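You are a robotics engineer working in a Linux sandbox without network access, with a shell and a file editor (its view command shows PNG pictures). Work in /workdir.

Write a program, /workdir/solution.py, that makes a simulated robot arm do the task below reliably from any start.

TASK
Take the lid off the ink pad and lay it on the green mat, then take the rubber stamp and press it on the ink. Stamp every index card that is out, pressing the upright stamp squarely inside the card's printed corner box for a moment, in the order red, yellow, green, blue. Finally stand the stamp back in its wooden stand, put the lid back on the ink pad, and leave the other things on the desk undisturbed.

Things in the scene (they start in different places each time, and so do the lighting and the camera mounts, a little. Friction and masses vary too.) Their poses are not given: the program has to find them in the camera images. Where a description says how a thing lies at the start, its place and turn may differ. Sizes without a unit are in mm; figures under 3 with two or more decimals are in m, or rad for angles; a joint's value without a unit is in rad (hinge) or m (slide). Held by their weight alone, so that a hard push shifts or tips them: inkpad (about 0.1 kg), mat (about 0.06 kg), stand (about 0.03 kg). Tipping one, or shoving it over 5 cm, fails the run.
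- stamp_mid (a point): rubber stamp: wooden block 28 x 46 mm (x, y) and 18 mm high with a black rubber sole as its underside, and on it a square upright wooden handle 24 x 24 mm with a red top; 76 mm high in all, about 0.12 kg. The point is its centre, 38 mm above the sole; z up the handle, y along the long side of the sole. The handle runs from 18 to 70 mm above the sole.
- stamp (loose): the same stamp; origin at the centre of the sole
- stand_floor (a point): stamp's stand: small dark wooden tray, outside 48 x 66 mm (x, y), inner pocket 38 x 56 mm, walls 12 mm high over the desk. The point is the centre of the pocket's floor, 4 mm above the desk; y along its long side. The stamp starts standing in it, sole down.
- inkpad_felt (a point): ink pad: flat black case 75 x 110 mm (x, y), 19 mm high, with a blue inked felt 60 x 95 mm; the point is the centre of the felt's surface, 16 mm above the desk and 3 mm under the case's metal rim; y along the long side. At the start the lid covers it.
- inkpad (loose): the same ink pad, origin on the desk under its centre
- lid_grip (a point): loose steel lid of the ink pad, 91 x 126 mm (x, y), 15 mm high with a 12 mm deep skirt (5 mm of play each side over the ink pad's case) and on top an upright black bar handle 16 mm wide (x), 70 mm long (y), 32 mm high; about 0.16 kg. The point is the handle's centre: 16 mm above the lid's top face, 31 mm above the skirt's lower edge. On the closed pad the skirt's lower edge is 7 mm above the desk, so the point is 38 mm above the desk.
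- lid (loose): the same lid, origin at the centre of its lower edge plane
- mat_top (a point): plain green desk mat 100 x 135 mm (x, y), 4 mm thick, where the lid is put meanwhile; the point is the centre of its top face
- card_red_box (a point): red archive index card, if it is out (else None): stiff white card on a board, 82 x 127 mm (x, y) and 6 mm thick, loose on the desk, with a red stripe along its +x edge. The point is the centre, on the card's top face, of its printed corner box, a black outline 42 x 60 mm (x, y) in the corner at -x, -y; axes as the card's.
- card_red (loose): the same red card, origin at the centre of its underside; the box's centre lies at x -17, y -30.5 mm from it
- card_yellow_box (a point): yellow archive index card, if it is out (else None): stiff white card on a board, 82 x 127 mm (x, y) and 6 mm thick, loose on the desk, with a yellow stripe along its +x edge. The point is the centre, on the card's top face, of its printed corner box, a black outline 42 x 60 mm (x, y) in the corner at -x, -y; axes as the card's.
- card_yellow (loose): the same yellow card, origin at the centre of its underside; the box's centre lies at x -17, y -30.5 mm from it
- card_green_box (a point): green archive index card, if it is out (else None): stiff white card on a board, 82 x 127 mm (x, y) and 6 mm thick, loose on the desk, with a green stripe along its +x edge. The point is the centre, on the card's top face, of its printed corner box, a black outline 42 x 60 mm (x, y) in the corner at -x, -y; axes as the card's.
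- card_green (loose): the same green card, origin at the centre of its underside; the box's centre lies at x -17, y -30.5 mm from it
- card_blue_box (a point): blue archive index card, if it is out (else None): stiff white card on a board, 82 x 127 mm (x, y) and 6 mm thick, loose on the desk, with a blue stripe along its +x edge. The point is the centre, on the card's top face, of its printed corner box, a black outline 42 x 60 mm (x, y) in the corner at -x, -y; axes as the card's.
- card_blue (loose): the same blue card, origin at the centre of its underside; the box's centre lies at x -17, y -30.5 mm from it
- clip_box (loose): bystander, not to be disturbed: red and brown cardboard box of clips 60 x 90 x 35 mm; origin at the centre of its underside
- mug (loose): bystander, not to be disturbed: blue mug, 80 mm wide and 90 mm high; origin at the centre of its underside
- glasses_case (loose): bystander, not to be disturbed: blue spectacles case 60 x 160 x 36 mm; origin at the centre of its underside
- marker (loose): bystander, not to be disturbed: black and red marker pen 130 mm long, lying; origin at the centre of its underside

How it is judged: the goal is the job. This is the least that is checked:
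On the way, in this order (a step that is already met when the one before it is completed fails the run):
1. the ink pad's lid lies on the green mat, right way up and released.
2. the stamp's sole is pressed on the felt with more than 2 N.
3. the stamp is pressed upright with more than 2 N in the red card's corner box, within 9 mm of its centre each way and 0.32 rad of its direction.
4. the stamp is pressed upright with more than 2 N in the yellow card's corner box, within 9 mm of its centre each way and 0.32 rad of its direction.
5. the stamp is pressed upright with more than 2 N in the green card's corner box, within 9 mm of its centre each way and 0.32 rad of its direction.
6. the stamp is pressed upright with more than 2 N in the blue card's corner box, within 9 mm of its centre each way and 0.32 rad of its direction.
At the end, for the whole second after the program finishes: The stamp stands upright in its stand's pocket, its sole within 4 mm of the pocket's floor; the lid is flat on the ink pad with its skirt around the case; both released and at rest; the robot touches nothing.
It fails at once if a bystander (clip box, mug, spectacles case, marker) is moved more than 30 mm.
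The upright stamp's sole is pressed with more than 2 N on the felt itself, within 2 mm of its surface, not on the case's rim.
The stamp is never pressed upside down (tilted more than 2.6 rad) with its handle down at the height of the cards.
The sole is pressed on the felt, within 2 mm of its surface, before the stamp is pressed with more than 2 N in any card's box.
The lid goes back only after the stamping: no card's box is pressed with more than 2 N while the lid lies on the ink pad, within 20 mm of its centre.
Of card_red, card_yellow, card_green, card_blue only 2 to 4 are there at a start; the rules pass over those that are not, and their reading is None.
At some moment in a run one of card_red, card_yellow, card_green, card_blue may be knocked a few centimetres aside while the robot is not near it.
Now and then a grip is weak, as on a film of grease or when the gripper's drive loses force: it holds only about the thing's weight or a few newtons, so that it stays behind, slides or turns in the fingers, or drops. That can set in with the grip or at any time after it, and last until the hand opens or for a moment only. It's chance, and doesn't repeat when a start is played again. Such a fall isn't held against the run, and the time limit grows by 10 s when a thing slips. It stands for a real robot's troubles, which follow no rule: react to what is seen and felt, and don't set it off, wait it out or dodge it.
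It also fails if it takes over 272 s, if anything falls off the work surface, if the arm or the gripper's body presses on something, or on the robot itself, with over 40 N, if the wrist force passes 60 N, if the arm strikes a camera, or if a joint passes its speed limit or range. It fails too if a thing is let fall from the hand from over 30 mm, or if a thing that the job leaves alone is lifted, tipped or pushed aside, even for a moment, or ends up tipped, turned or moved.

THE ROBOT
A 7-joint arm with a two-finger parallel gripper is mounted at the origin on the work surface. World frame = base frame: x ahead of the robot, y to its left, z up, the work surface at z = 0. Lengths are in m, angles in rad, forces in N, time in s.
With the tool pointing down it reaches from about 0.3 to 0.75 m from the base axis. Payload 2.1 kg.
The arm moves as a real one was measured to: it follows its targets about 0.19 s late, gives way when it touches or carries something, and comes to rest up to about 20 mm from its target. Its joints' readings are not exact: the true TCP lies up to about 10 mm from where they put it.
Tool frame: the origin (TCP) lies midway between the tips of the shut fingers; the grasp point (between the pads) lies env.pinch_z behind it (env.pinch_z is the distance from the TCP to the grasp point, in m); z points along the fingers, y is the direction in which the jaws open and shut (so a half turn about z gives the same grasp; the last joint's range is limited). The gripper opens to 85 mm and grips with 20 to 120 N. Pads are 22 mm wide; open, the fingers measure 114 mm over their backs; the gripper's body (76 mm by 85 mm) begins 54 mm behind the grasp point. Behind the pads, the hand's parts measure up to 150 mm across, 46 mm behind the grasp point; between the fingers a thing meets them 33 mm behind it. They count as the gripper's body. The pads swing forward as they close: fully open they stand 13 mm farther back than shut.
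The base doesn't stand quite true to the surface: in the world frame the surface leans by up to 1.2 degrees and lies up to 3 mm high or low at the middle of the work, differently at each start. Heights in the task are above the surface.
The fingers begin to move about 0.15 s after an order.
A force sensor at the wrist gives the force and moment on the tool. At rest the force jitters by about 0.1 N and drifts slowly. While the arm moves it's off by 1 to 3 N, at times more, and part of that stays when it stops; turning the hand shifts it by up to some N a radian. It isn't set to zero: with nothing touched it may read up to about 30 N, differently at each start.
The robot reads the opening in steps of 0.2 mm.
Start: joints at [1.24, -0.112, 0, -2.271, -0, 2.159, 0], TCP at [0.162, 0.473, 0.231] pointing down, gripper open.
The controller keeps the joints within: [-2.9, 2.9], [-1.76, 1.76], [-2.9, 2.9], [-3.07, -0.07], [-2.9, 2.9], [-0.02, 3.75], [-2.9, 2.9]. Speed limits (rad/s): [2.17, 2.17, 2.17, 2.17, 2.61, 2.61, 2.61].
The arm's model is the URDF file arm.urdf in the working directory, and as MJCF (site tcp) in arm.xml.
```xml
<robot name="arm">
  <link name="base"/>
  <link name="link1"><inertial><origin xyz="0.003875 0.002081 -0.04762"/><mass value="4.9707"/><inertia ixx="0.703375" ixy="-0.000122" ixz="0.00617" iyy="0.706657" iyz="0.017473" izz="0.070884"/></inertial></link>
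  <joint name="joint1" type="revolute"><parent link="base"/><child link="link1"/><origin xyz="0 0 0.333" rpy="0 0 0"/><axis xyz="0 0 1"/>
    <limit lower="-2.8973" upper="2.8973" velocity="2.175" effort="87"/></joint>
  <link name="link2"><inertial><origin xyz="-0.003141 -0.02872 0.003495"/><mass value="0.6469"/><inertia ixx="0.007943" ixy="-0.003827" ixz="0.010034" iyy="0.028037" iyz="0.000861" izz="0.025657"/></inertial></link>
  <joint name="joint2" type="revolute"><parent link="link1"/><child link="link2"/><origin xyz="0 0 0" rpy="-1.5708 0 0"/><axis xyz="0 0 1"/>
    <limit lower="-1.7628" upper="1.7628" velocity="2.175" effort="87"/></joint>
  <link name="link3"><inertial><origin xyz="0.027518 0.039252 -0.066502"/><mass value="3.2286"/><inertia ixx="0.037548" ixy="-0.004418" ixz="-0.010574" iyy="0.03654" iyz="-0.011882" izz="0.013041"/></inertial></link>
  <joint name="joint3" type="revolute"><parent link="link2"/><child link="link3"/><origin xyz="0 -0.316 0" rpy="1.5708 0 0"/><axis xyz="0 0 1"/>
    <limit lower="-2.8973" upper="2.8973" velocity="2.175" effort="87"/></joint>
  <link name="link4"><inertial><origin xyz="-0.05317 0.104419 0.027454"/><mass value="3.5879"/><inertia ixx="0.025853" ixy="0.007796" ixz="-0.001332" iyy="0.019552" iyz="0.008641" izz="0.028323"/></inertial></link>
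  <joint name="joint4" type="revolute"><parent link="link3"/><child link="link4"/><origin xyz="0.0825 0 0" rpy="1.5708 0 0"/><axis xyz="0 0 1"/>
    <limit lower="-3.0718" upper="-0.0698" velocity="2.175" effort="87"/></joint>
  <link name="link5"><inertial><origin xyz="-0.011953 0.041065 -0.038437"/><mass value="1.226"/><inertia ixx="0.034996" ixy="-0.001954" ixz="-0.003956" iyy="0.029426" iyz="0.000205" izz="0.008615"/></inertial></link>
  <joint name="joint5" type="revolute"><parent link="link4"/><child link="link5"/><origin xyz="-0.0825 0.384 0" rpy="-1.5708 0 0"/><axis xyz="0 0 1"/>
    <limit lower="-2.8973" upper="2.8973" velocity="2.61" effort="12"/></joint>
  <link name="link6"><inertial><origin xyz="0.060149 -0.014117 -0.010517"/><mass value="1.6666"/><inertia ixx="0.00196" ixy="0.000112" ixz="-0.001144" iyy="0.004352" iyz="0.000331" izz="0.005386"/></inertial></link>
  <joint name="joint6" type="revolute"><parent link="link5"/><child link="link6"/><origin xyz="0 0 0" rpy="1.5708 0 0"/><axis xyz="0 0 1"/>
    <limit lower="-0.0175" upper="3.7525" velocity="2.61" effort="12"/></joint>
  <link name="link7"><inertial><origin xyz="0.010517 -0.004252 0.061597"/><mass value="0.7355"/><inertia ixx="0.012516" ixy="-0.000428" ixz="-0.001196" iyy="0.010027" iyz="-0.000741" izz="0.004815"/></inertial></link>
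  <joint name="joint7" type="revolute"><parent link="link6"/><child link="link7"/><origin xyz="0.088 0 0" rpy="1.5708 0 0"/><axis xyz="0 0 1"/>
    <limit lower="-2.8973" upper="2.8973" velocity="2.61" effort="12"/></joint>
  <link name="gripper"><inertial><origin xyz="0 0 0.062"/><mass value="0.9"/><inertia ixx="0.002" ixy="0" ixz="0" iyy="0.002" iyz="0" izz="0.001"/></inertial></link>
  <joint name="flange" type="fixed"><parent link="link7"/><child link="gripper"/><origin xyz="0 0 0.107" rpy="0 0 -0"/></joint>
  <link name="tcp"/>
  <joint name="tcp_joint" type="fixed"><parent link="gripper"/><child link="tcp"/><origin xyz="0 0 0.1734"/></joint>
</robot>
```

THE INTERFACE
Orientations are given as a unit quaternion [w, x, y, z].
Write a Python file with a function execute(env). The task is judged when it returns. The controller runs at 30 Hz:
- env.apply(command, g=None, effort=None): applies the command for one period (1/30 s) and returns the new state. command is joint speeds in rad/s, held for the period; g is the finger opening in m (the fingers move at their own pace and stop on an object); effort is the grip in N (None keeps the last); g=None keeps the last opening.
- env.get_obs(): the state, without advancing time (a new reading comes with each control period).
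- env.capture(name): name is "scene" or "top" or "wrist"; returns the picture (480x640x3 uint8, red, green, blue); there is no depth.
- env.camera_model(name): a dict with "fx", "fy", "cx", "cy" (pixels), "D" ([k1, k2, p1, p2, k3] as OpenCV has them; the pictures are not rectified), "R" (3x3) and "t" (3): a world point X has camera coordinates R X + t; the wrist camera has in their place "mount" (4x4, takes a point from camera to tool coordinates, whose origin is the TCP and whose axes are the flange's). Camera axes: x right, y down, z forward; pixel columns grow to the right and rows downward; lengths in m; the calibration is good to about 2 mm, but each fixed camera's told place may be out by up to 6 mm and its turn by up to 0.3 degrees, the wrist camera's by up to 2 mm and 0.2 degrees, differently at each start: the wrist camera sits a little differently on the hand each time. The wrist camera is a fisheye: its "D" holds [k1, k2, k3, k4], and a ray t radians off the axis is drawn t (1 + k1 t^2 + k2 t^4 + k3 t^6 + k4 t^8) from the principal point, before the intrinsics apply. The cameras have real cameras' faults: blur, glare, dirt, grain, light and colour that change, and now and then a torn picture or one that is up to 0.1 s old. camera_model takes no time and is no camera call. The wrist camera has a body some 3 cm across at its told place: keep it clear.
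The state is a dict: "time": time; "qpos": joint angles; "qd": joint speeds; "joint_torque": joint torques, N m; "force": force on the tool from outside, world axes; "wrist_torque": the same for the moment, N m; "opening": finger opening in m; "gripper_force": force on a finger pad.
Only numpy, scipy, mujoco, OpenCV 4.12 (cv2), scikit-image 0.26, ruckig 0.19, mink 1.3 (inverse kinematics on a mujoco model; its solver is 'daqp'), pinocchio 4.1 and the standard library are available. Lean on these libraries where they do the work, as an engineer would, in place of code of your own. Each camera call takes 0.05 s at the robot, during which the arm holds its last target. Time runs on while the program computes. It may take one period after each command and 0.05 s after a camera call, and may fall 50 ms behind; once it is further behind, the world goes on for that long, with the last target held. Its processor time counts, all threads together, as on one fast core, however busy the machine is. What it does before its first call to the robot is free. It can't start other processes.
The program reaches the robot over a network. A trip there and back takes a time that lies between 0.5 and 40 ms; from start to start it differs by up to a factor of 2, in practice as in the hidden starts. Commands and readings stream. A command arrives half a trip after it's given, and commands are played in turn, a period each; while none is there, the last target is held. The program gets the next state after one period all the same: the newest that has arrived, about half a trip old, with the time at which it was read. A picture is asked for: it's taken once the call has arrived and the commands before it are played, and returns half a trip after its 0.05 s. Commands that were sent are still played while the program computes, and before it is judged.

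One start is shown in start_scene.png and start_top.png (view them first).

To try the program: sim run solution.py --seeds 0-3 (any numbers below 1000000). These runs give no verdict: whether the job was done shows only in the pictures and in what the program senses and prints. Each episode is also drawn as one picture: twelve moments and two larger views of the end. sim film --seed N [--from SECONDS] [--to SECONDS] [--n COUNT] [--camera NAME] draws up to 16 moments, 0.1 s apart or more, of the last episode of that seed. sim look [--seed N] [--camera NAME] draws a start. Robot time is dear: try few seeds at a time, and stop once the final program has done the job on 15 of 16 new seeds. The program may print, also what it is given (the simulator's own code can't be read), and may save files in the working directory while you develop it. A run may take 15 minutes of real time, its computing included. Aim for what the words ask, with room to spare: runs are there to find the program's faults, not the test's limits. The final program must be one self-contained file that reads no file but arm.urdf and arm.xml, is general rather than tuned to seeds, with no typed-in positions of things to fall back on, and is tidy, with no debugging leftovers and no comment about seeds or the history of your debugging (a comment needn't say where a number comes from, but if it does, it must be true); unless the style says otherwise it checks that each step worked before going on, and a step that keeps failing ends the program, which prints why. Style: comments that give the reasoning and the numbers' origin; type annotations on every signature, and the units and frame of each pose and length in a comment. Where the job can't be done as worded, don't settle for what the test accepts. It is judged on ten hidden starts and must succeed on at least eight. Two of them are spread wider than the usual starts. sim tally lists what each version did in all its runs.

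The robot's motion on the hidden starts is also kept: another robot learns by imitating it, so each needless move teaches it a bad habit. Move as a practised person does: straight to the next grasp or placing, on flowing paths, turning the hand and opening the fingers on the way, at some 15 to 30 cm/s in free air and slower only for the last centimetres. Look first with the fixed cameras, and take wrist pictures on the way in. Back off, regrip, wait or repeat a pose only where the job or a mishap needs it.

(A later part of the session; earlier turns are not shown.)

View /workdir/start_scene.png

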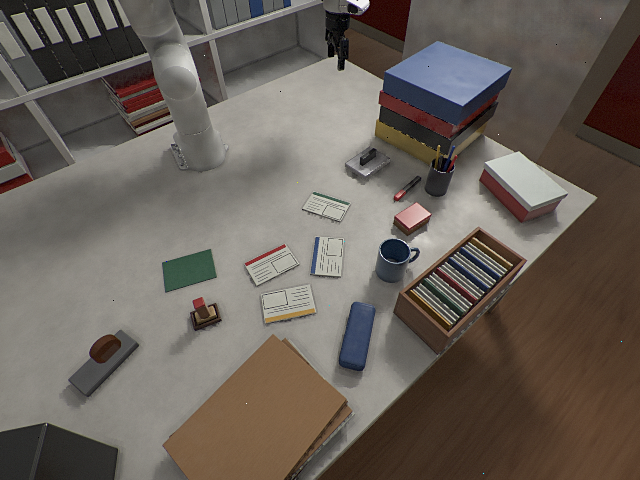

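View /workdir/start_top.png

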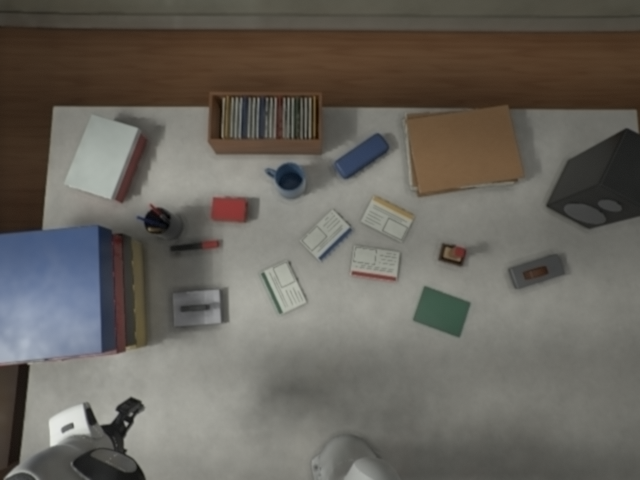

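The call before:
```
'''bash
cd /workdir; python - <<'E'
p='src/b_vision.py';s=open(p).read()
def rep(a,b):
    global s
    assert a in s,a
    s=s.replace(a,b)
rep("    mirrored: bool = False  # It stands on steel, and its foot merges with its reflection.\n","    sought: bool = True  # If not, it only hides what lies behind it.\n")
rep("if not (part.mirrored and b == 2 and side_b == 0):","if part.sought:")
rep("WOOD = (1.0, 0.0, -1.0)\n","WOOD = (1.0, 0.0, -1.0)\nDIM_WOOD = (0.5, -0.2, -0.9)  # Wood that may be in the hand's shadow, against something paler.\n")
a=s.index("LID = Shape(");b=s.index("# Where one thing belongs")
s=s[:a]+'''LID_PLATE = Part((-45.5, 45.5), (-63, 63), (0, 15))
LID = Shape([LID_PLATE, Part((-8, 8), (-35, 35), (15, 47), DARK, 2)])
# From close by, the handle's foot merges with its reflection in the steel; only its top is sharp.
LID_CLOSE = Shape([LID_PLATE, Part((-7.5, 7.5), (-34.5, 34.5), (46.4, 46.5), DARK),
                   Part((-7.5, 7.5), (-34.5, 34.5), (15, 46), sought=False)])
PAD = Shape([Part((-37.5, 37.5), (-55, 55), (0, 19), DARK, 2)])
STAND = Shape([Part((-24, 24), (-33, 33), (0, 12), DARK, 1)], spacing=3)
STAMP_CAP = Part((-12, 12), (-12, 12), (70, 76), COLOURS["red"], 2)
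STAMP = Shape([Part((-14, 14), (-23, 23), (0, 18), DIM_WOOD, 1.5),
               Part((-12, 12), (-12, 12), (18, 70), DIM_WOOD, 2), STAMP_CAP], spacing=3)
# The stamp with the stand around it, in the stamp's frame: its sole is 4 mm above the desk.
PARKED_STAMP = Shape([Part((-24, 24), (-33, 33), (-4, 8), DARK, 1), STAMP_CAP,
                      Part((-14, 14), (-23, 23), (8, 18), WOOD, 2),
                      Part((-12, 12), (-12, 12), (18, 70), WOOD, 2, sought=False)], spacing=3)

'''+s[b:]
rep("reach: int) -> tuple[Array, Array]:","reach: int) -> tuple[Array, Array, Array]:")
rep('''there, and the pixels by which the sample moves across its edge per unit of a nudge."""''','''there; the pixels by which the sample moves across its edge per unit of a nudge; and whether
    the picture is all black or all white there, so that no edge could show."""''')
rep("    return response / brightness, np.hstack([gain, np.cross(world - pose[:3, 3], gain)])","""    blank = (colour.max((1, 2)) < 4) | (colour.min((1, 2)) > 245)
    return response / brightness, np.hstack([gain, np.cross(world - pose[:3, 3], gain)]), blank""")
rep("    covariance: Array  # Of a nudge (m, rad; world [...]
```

```text
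0 0.12 0.62 0.27 0.64 | 0.71 0.72 0.98	1 0.70 0.78 0.58 0.09 | 0.79 0.90 0.98	2 0.78 0.62 0.56 0.17 | 0.68 0.78 0.97
3 0.23 0.59 0.54 0.14 | 0.80 0.80 0.96	4 0.56 0.86 0.57 0.69 | 0.90 0.69 0.95	5 0.54 0.73 0.19 0.71 | 0.85 0.88 0.95
6 0.71 0.68 0.67 0.66 | 0.90 0.85 0.90	7 0.65 0.21 0.09 0.66 | 0.84 0.85 0.95	8 0.71 0.22 0.62 0.77 | 0.86 0.90 0.97
9 0.16 0.72 0.62 0.71 | 0.95 0.67 0.99	10 0.60 0.62 0.63 0.62 | 0.90 0.88 0.91	11 0.60 0.70 0.65 0.73 | 0.75 0.85 0.83
12 0.14 0.62 0.17 0.67 | 0.96 0.86 0.75	13 0.17 0.72 0.61 0.78 | 0.88 0.90 0.95	14 0.74 0.26 0.55 0.19 | 0.69 0.90 0.97
15 0.63 0.63 0.58 0.23 | 0.90 0.88 0.91	16 0.62 0.60 0.70 0.65 | 0.85 0.89 0.97	17 0.82 0.65 0.50 0.62 | 0.75 0.82 0.85
18 0.66 0.80 0.77 0.70 | 0.85 0.82 0.95	19 0.53 0.17 0.54 0.59 | 0.94 0.88 0.94	20 0.60 0.62 0.16 0.74 | 0.56 0.81 0.97
21 0.74 0.70 0.17 0.70 | 0.97 0.73 0.78	22 0.72 0.58 0.66 0.64 | 0.64 0.60 0.94	23 0.74 0.71 0.55 0.58 | 0.91 0.80 0.90
24 0.71 0.61 0.58 0.69 | 0.90 0.79 0.89	25 0.66 0.71 0.65 0.16 | 0.96 0.82 0.95	26 0.70 0.60 0.65 0.63 | 0.83 0.92 0.79
27 0.69 0.60 0.60 0.67 | 0.96 0.75 0.96	28 0.14 0.70 0.52 0.17 | 0.93 0.81 0.95	29 0.71 0.56 0.51 0.69 | 0.45 0.84 0.85
30 0.15 0.64 0.26 0.67 | 0.70 0.89 0.90	31 0.13 0.53 0.22 0.66 | 0.89 0.86 0.99	32 0.64 0.67 0.01 0.12 | 0.75 0.84 0.85
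33 0.75 0.07 0.60 0.60 | 0.79 0.78 0.90	34 0.21 0.76 0.53 0.66 | 0.79 0.68 0.92	35 0.56 0.70 0.47 0.77 | 0.94 0.92 0.87
 1: ran (28.74 s, 0.33 s of it while the program computed)
aks (forces smoothed over 0.04 s; joint_speed as a share of its limit): {'wrist_N': 10.35, 'joint_speed': 0.45}
inted:
0.95 look red card 0.07 [26.9, -1.0, 8.7, 3.0, -1.0, -16.3] chi 9 sp 12.5 v 225
0.95 look green card 0.03 [3.9, -1.0, 1.8, 0.6, 0.6, -0.8] chi 0 sp 13.4 v 225
0.95 look lid 0.56 [14.9, 1.1, 15.7, -4.2, -4.0, 40.6] chi 9 sp 11.3 v 225
1.37 look red card 0.83 [12.6, 2.3, 1.1, -5.0, 3.1, 37.5] chi 3 sp 9.8 v 261
1.37 look lid 0.61 [-2.2, -5.6, 1.0, -1.3, -0.7, 3.3] chi 4 sp 4.8 v 261
1.82 look red card 0.50 [3.1, -0.9, -1.0, -1.2, 4.0, 2.3] chi 0 sp 5.6 v 100
1.82 look lid 0.74 [1.5, -7.8, -5.3, -2.3, 1.9, 10.9] chi 7 sp 4.3 v 100
2.07 look lid 0.83 [0.8, -3.5, -7.2, -0.8, 2.6, 10.6] chi 9 sp 2.6 v 23
2.90 grip lid 0.014664 62.345978021621704 [-0.4 -0.8  1.7]
3.35 held lid 0.93 [0.5, 2.0, 1.9, 3.3, 14.2, -2.3] chi 0 sp 0.0 v 0
5.64 held lid 0.88 [-1.1, 0.2, 1.0, 1.6, 7.9, 1.8] chi 0 sp 0.0 v 0
5.64 look yellow card 0.25 [-15.3, -0.8, -6.1, -1.1, 1.1, 16.6] chi 4 sp 10.3 v 285
5.64 look green card 0.88 [-13.7, 4.9, -10.8, 2.8, 0.2, 19.1] chi 5 sp 11.3 v 285
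5.64 look mat 0.00 [5.8, 0.2, 1.1, -0.3, -0.1, 20.1] chi 1 sp 8.8 v 285
5.99 held lid 0.91 [1.4, 0.2, 1.2, 2.2, 6.8, 0.0] chi 0 sp 0.0 v 0
5.99 look mat 0.68 [-5.4, -13.3, 3.0, -2.2, 0.1, 32.1] chi 3 sp 9.0 v 284
6.44 held lid 0.56 [1.1, 0.3, 1.0, 1.7, -1.4, 0.6] chi 0 sp 0.0 v 0
6.44 held lid 0.81 [1.7, 0.2, 1.6, 0.8, 12.9, 0.0] chi 1 sp 0.0 v 0
6.44 look mat 0.00 [0.0, 0.0, 0.0, 0.0, 0.0, 0.0] chi 0 sp 5.3 v 109
6.69 held lid 0.57 [1.0, 0.3, 0.3, 2.1, -0.6, 1.6] chi 0 sp 0.0 v 0
6.69 held lid 0.75 [-12.4, 0.5, 1.5, 0.3, 14.2, 0.1] chi 1 sp 0.0 v 0
6.69 look mat 0.00 [0.0, 0.0, 0.0, 0.0, 0.0, 0.0] chi 0 sp 5.1 v 27
6.94 held lid 0.57 [1.0, 0.6, 0.7, -0.7, 0.4, 1.6] chi 0 sp 0.0 v 0
6.94 held lid 0.79 [2.2, 0.5, 1.4, -0.2, 50.6, 0.0] chi 1 sp 0.0 v 0
6.94 look mat 0.00 [0.0, 0.0, 0.0, 0.0, 0.0, 0.0] chi 0 sp 5.1 v 4
7.20 held lid 0.74 [1.1, 0.6, 0.8, -1.3, 1.7, 1.6] chi 0 sp 0.0 v 0
7.20 look mat 0.00 [0.0, 0.0, 0.0, 0.0, 0.0, 0.0] chi 0 sp 5.1 v 0
7.73 touch 5.595117543567181 [ 2.  -2.   5.5]
10.82 look red card 0.89 [11.1, -1.1, -0.2, -0.4, -2.4, 25.3] chi 2 sp 10.6 v 277
10.82 look green card 0.94 [6.9, 3.2, 3.9, -4.6, -7.1, -9.6] chi 5 sp 4.3 v 277
10.82 look stamp 0.00 [0.0, 0.0, 0.0, 0.0, 0.0, 0.0] chi 0 sp 4.6 v 277
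11.20 look red card 0.69 [5.8, 2.2, 0.2, 3.3, -2.4, 7.1] chi 5 sp 7.4 v 266
11.20 look green card 0.91 [2.5, -0.0, 1.3, 1.2, -4.6, 0.2] chi 2 sp 3.0 v 266
11.20 look stamp 0.42 [-0.3, -4.3, -3.2, 0.8, -0.3, 25.2] chi 2 sp 4.5 v 266
11.68 look red card 0.50 [5.7, 0.7, 0.5, 0.2, 0.6, -0.3] chi 5 sp 4.4 v 82
11.68 look stamp 0.45 [4.7, -1.1, 3.8, -2.4, -0.7, 8.8] chi 5 sp 4.8 v 82
12.75 grip stamp 0.023244 58.62712025642395 [-0.6  0.2  2.5]
13.20 held stamp 0.61 [2.8, 1.0, -0.9, -2.9, 14.8, -0.7] chi 0 sp 0.0 v 0
13.20 held stamp 0.64 [-18.0, 1.3, 7.5, 0.6, -334.3, -0.1] chi 1 sp 0.0 v 0
13.95 held stamp 0.21 [-1.3, 1.1, 0.4, 0.5, -9.9, -0.4] chi 0 sp 0.0 v 0
13.95 held stamp 0.85 [-1.6, 0.5, 8.1, -0.3, -166.2, -0.2] chi 1 sp 0.0 v 0
13.95 SLIP [  -1.6    0.5    8.1   -0.3 -166.2   -0.2]
13.95 look ink pad 0.84 [4.3, -6.6, -2.1, -6.3, -0.8, -7.3] chi 20 sp 5.7 v 260
14.44 held stamp 0.91 [-0.2, -0.5, 0.1, -1.8, 5.6, 0.1] chi 0 sp 0.0 v 0
14.44 look ink pad 0.86 [1.5, 1.8, 0.5, -0.5, 0.8, -3.1] chi 2 sp 2.8 v 70
15.68 touch 8.120586417100096 [ 2.  -1.1 -8.5]
Could not ink the stamp at 15.9 s; trying again.
16.46 look stamp 0.40 [1.3, -0.1, 2.8, -5.3, 6.4, 14.1] chi 1 sp 4.3 v 7
16.81 look red card 0.50 [2.3, 4.7, 1.1, -0.5, -1.4, 2.4] chi 2 sp 3.7 v 14
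16.81 look stamp 0.52 [0.2, -0.1, 1.6, -9.4, 6.3, 5.4] chi 1 sp 2.5 v 14
17.74 grip stamp 0.0234 58.98946523666382 [0.8 1.2 2.2]
18.23 held stamp 0.38 [-1.4, 1.5, 0.6, 1.1, 0.7, -0.6] chi 0 sp 0.0 v 0
18.23 held stamp 0.78 [-15.9, 1.6, 7.1, 0.6, -335.7, -0.6] chi 1 sp 0.0 v 0
18.23 SLIP [ -15.9    1.6    7.1    0.6 -335.7   -0.6]
The grip on the stamp is weak at 18.2 s; gripping anew.
19.26 touch 4.68408539081204 [0.1 0.3 2.2]
20.04 look stamp 0.44 [1.5, 0.9, -0.1, -14.1, 13.9, -0.2] chi 2 sp 2.4 v 13
20.30 look stamp 0.27 [-0.9, 4.8, 1.5, 0.9, -3.3, 1.6] chi 11 sp 2.2 v 9
21.20 grip stamp 0.0234 58.79503548145294 [-0.2  1.   2.4]
21.68 held stamp 0.45 [3.6, 1.2, -1.2, 0.9, -11.8, -0.4] chi 0 sp 0.0 v 0
21.68 held stamp 0.71 [-11.6, 1.3, 6.8, 0.6, -304.4, -0.1] chi 1 sp 0.0 v 0
21.68 SLIP [ -11.6    1.3    6.8    0.6 -304.4   -0.1]
The grip on the stamp is weak at 21.7 s; gripping anew.
22.72 touch 8.28210974925287 [-0.4  0.7  2.4]
23.50 look stamp 0.46 [0.7, 5.0, 1.0, -10.6, 16.0, -2.4] chi 10 sp 2.4 v 13
23.75 look stamp 0.39 [-0.1, 2.1, 0.7, 1.0, -2.5, 2.5] chi 2 sp 2.2 v 7
24.68 grip stamp 0.0234 58.868916034698486 [ 1.2 -0.6  2.5]
25.17 held stamp 0.56 [0.2, 1.4, -0.2, 1.1, -13.7, -0.6] chi 0 sp 0.0 v 0
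25.17 held stamp 0.56 [0.6, 1.1, 3.6, 0.1, -74.1, -0.3] chi 1 sp 0.0 v 0
25.29 held stamp 0.44 [0.3, 1.4, -0.3, 1.0, -13.4, -0.5] chi 0 sp 0.0 v 0
25.29 held stamp 0.68 [-2.1, 1.3, 5.7, 0.8, -128.8, -0.2] chi 1 sp 0.0 v 0
25.29 SLIP [  -2.1    1.3    5.7    0.8 -128.8   -0.2]
25.29 look ink pad 0.60 [-2.9, 2.5, 1.6, -2.0, -1.0, -4.9] chi 6 sp 2.4 v 11
25.74 held stamp 0.84 [0.0, 0.3, 0.3, 1.1, -2.8, -0.1] chi 0 sp 0.0 v 0
25.74 look ink pad 0.60 [-2.1, 1.4, 1.0, -1.4, -1.1, 1.4] chi 3 sp 2.6 v 48
27.24 touch 8.944747787791659 [  1.2  -0.5 -11.6]
Could not ink the stamp at 27.4 s; trying again.
Stopped: could not ink the stamp in 4 tries.
KEY 926850
 5: ran (29.48 s, 0.46 s of it while the program computed)
aks (forces smoothed over 0.04 s; joint_speed as a share of its limit): {'wrist_N': 15.02, 'joint_speed': 0.37}
inted:
3.08 look blue card 1.00 [6.0, -8.4, 1.2, -0.5, -0.0, 23.4] chi 1 sp 13.6 v 278
3.08 look red card 0.90 [-4.3, -1.8, 0.6, 5.6, -1.7, 24.8] chi 1 sp 4.8 v 278
3.08 look lid 0.77 [7.9, -4.2, -5.0, 4.3, -8.0, 18.7] chi 4 sp 5.0 v 278
3.50 look lid 0.77 [-3.3, -4.8, -4.2, 0.1, -0.1, -12.3] chi 5 sp 7.1 v 272
3.88 look lid 0.89 [-4.3, -1.9, -4.8, 1.7, -4.1, -6.0] chi 8 sp 4.7 v 114
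4.72 grip lid 0.014664 61.322160959243774 [-0.7 -0.9  1.4]
5.17 held lid 0.72 [1.2, 0.8, 2.5, 2.4, 3.7, 1.3] chi 0 sp 0.0 v 0
7.02 held lid 0.73 [-0.2, 0.1, 0.9, 1.0, 8.3, 3.7] chi 0 sp 0.0 v 0
7.02 look red card 1.00 [12.1, 9.1, -1.8, 0.9, 0.6, 5.2] chi 7 sp 8.0 v 273
7.02 look yellow card 0.92 [1.8, 4.6, -0.1, 3.3, -6.7, 26.8] chi 2 sp 4.4 v 273
7.02 look mat 0.00 [0.0, 0.0, 0.0, 0.0, 0.0, 0.0] chi 0 sp 4.6 v 273
7.41 held lid 0.68 [0.4, -0.4, 1.6, 1.4, 7.6, -0.4] chi 0 sp 0.0 v 0
7.41 held lid 0.89 [0.8, -0.6, 2.1, 0.5, 45.0, 1.4] chi 1 sp 0.0 v 0
7.41 look red card 0.83 [4.1, 6.9, -3.0, 2.3, -2.5, 15.0] chi 8 sp 7.1 v 276
7.41 look yellow card 0.96 [1.8, 0.3, 1.4, 7.2, -5.0, -1.8] chi 1 sp 3.1 v 276
7.41 look mat 0.00 [0.0, 0.0, 0.0, 0.0, 0.0, 0.0] chi 0 sp 4.6 v 276
7.79 held lid 0.76 [0.2, 0.0, 1.2, 1.3, 5.8, 1.4] chi 0 sp 0.0 v 0
7.79 look red card 0.92 [2.7, 5.1, 0.4, -0.6, -0.8, 2.7] chi 5 sp 4.5 v 107
7.79 look yellow card 0.85 [0.8, 0.6, 1.4, 1.4, -4.2, 1.1] chi 1 sp 3.0 v 107
7.79 look mat 0.00 [0.0, 0.0, 0.0, 0.0, 0.0, 0.0] chi 0 sp 4.6 v 107
8.04 held lid 0.73 [0.4, 0.0, 0.7, 1.7, 0.2, 2.9] chi 0 sp 0.0 v 0
8.04 look yellow card 0.62 [-0.2, -0.5, 0.6, 1.0, -1.0, 1.2] chi 0 sp 3.1 v 45
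8.04 look mat 0.00 [0.0, 0.0, 0.0, 0.0, 0.0, 0.0] chi 0 sp 4.7 v 45
8.29 held lid 0.50 [1.4, -0.0, 0.3, 2.1, 10.5, 0.9] chi 0 sp 0.0 v 0
8.29 held lid 0.73 [4.5, -0.4, 6.7, -0.2, 379.7, 0.5] chi 1 sp 0.0 v 0
8.29 SLIP [  4.5  -0.4   6.7  -0.2 379.7   0.5]
8.29 look mat 0.50 [-1.7, -3.2, 1.5, -0.8, 0.1, 44.5] chi 2 sp 4.6 v 10
9.19 touch 16.946932932293837 [ 4.5  2.7 12.2]
10.58 look red card 0.61 [7.3, -5.5, 2.6, 5.2, -3.5, -3.3] chi 7 sp 4.7 v 263
10.58 look yellow card 0.89 [-1.7, -1.2, 0.0, -2.9, 2.8, 9.1] chi 1 sp 2.9 v 263
10.58 look stamp 0.49 [-1.0, 1.5, -1.6, 1.5, -1.1, 2.3] chi 0 sp 3.9 v 263
10.93 look red card 0.61 [0.7, -5.0, 1.6, 3.7, -1.9, -6.5] chi 5 sp 3.4 v 140
10.93 look yellow card 0.75 [-2.5, -1.8, 0.1, -2.4, 0.5, 9.4] chi 3 sp 2.8 v 140
10.93 look stamp 0.71 [-1.7, -0.2, -0.7, 3.7, -6.2, 17.8] chi 1 sp 2.7 v 140
11.80 grip stamp 0.023244 58.44032406806946 [ 1.2 -0.6  2.1]
12.25 held stamp 0.39 [0.3, -0.2, -0.3, -0.2, -2.3, -0.2] chi 0 sp 0.0 v 0
12.25 held stamp 0.84 [-2.5, -0.1, -8.1, 0.0, -63.2, -0.1] chi 1 sp 0.0 v 0
12.25 SLIP [ -2.5  -0.1  -8.1   0.  -63.2  -0.1]
The grip on the stamp is weak at 12.2 s; gripping anew.
13.52 touch 5.889600067865516 [-0.4 -0.3  2.1]
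14.37 look stamp 0.40 [-1.0, -1.3, -1.7, 3.4, -5.3, 3.4] chi 1 sp 2.4 v 18
14.62 look stamp 0.39 [1.4, -0.6, -0.9, 3.5, 3.2, 8.3] chi 1 sp 2.4 v 48
15.48 grip stamp 0.023244 58.55592906475067 [0.4 0.2 2.2]
15.78 WEAK 6.6945581138134
15.94 held stamp 0.17 [0.1, -0.3, -0.1, -0.2, 0.9, 0.3] chi 0 sp 0.0 v 0
15.94 held stamp 0.68 [-25.7, -0.3, 4.3, 0.0, -294.3, 0.0] chi 1 sp 0.0 v 0
15.94 SLIP [ -25.7   -0.3    4.3    0.  -294.3    0. ]
The grip on the stamp is weak at 15.9 s; gripping anew.
17.44 search stamp 0.75 [0.0, 1.0] [501.1 209.2   7. ] [   0.1   -0.1 1000. ]
17.56 look red card 0.64 [1.8, -5.1, 1.4, 0.3, -0.6, -4.9] chi 4 sp 3.2 v 5
17.56 look yellow card 0.92 [-0.4, -3.5, 0.4, 0.9, 0.5, -0.2] chi 2 sp 2.7 v 5
17.56 look stamp 0.33 [9.8, -4.6, -0.3, -18.9, 17.5, -6.2] chi 1 sp 11.3 v 5
17.81 look red card 0.61 [0.9, 0.2, -0.7, 1.3, -0.8, -4.8] chi 0 sp 2.5 v 23
17.81 look yellow card 0.83 [-0.9, -1.0, -0.7, 0.8, 0.4, 1.4] chi 0 sp 2.4 v 23
17.81 look stamp 0.66 [9.6, -2.4, -1.7, -6.6, 11.5, -0.9] chi 1 sp 11.3 v 23
18.07 look red card 0.61 [0.1, 1.2, -1.6, 1.6, -0.3, -2.7] chi 1 sp 2.5 v 28
18.07 look yellow card 0.78 [-1.2, 0.2, -1.0, 0.7, -0.7, 2.3] chi 1 sp 2.4 v 28
18.07 look stamp 0.53 [-0.7, 1.4, -1.4, 5.8, -0.9, 0.1] chi 0 sp 2.9 v 28
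19.03 grip stamp 0.023244 58.68155300617218 [-0.7  0.6  2.1]
19.48 held stamp 0.30 [0.8, 0.0, 0.6, 0.6, 8.3, -0.5] chi 0 sp 0.0 v 0
19.48 held stamp 0.85 [2.1, -0.2, -5.1, -0.0, -60.7, 0.1] chi 1 sp 0.0 v 0
21.30 held stamp 0.46 [0.0, 0.7, -0.1, 0.7, -4.2, -0.7] chi 0 sp 0.0 v 0
21.30 held stamp 0.83 [-1.8, 0.5, 8.6, 0.1, 1.6, -0.1] chi 1 sp 0.0 v 0
21.30 SLIP [-1.8  0.5  8.6  0.1  1.6 -0.1]
21.30 look ink pad 0.64 [3.6, -2.1, 2.5, -1.4, 1.6, -7.1] chi 4 sp 6.1 v 278
21.68 held stamp 0.75 [-0.4, -0.5, 0.6, 0.5, 3.7, 0.1] chi 0 sp 0.0 v 0
21.68 look ink pad 0.96 [-1.4, -6.6, -0.5, 4.3, -1.0, -10.7] chi 10 sp 2.8 v 94
21.94 held stamp 0.46 [-0.4, -0.4, 0.8, 1.0, 3.8, 0.0] chi 0 sp 0.0 v 0
21.94 held stamp 0.77 [-15.4, -0.4, 2.5, 0.3, -345.1, -0.4] chi 1 sp 0.0 v 0
21.94 SLIP [ -15.4   -0.4    2.5    0.3 -345.1   -0.4]
21.94 look ink pad 0.90 [-3.0, 1.3, -0.1, 0.6, -2.0, -4.7] chi 6 sp 2.3 v 24
23.18 touch 7.706281430969783 [ -0.6   0.4 -10.5]
Could not ink the stamp at 23.4 s; trying again.
23.99 look blue card 0.31 [-3.7, -2.5, -3.7, -1.3, -3.0, -4.1] chi 1 sp 6.3 v 13
23.99 look stamp 0.28 [1.3, -0.4, -2.0, -0.6, 8.2, 39.9] chi 1 sp 4.4 v 13
24.71 look stamp 0.13 [4.1, -2.4, -0.7, -0.7, 2.6, -9.8] chi 1 sp 4.5 v 10
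24.96 look stamp 0.04 [4.9, -1.3, -0.4, -1.0, 4.6, -12.3] chi 2 sp 4.5 v 18
25.21 look stamp 0.33 [4.5, 0.5, -0.4, -1.9, 9.1, 18.9] chi 2 sp 4.5 v 0
25.47 look stamp 0.39 [4.7, 1.1, -0.3, -1.1, 7.8, 7.4] chi 2 sp 4.5 v 0
26.40 grip stamp 0.022932 58.91729235649109 [ 0.6 -0.   2.2]
26.88 held stamp 0.50 [-0.5, 0.7, 0.2, 0.5, -0.4, -0.2] chi 0 sp 0.0 v 0
26.88 held stamp 0.87 [19.8, -0.1, -9.6, 0.1, 257.3, 0.2] chi 1 sp 0.0 v 0
26.88 SLIP [ 19.8  -0.1  -9.6   0.1 257.3   0.2]
The grip on the stamp is weak at 26.9 s; gripping anew.
27.95 touch 5.225211798834597 [-0.2 -0.1  2.2]
Stopped: could not ink the stamp in 4 tries.
KEY 1425552
 1 drawn, picture: /workdir/pics/film_43_1.png
 5 drawn, picture: /workdir/pics/film_43_5.png
n
```

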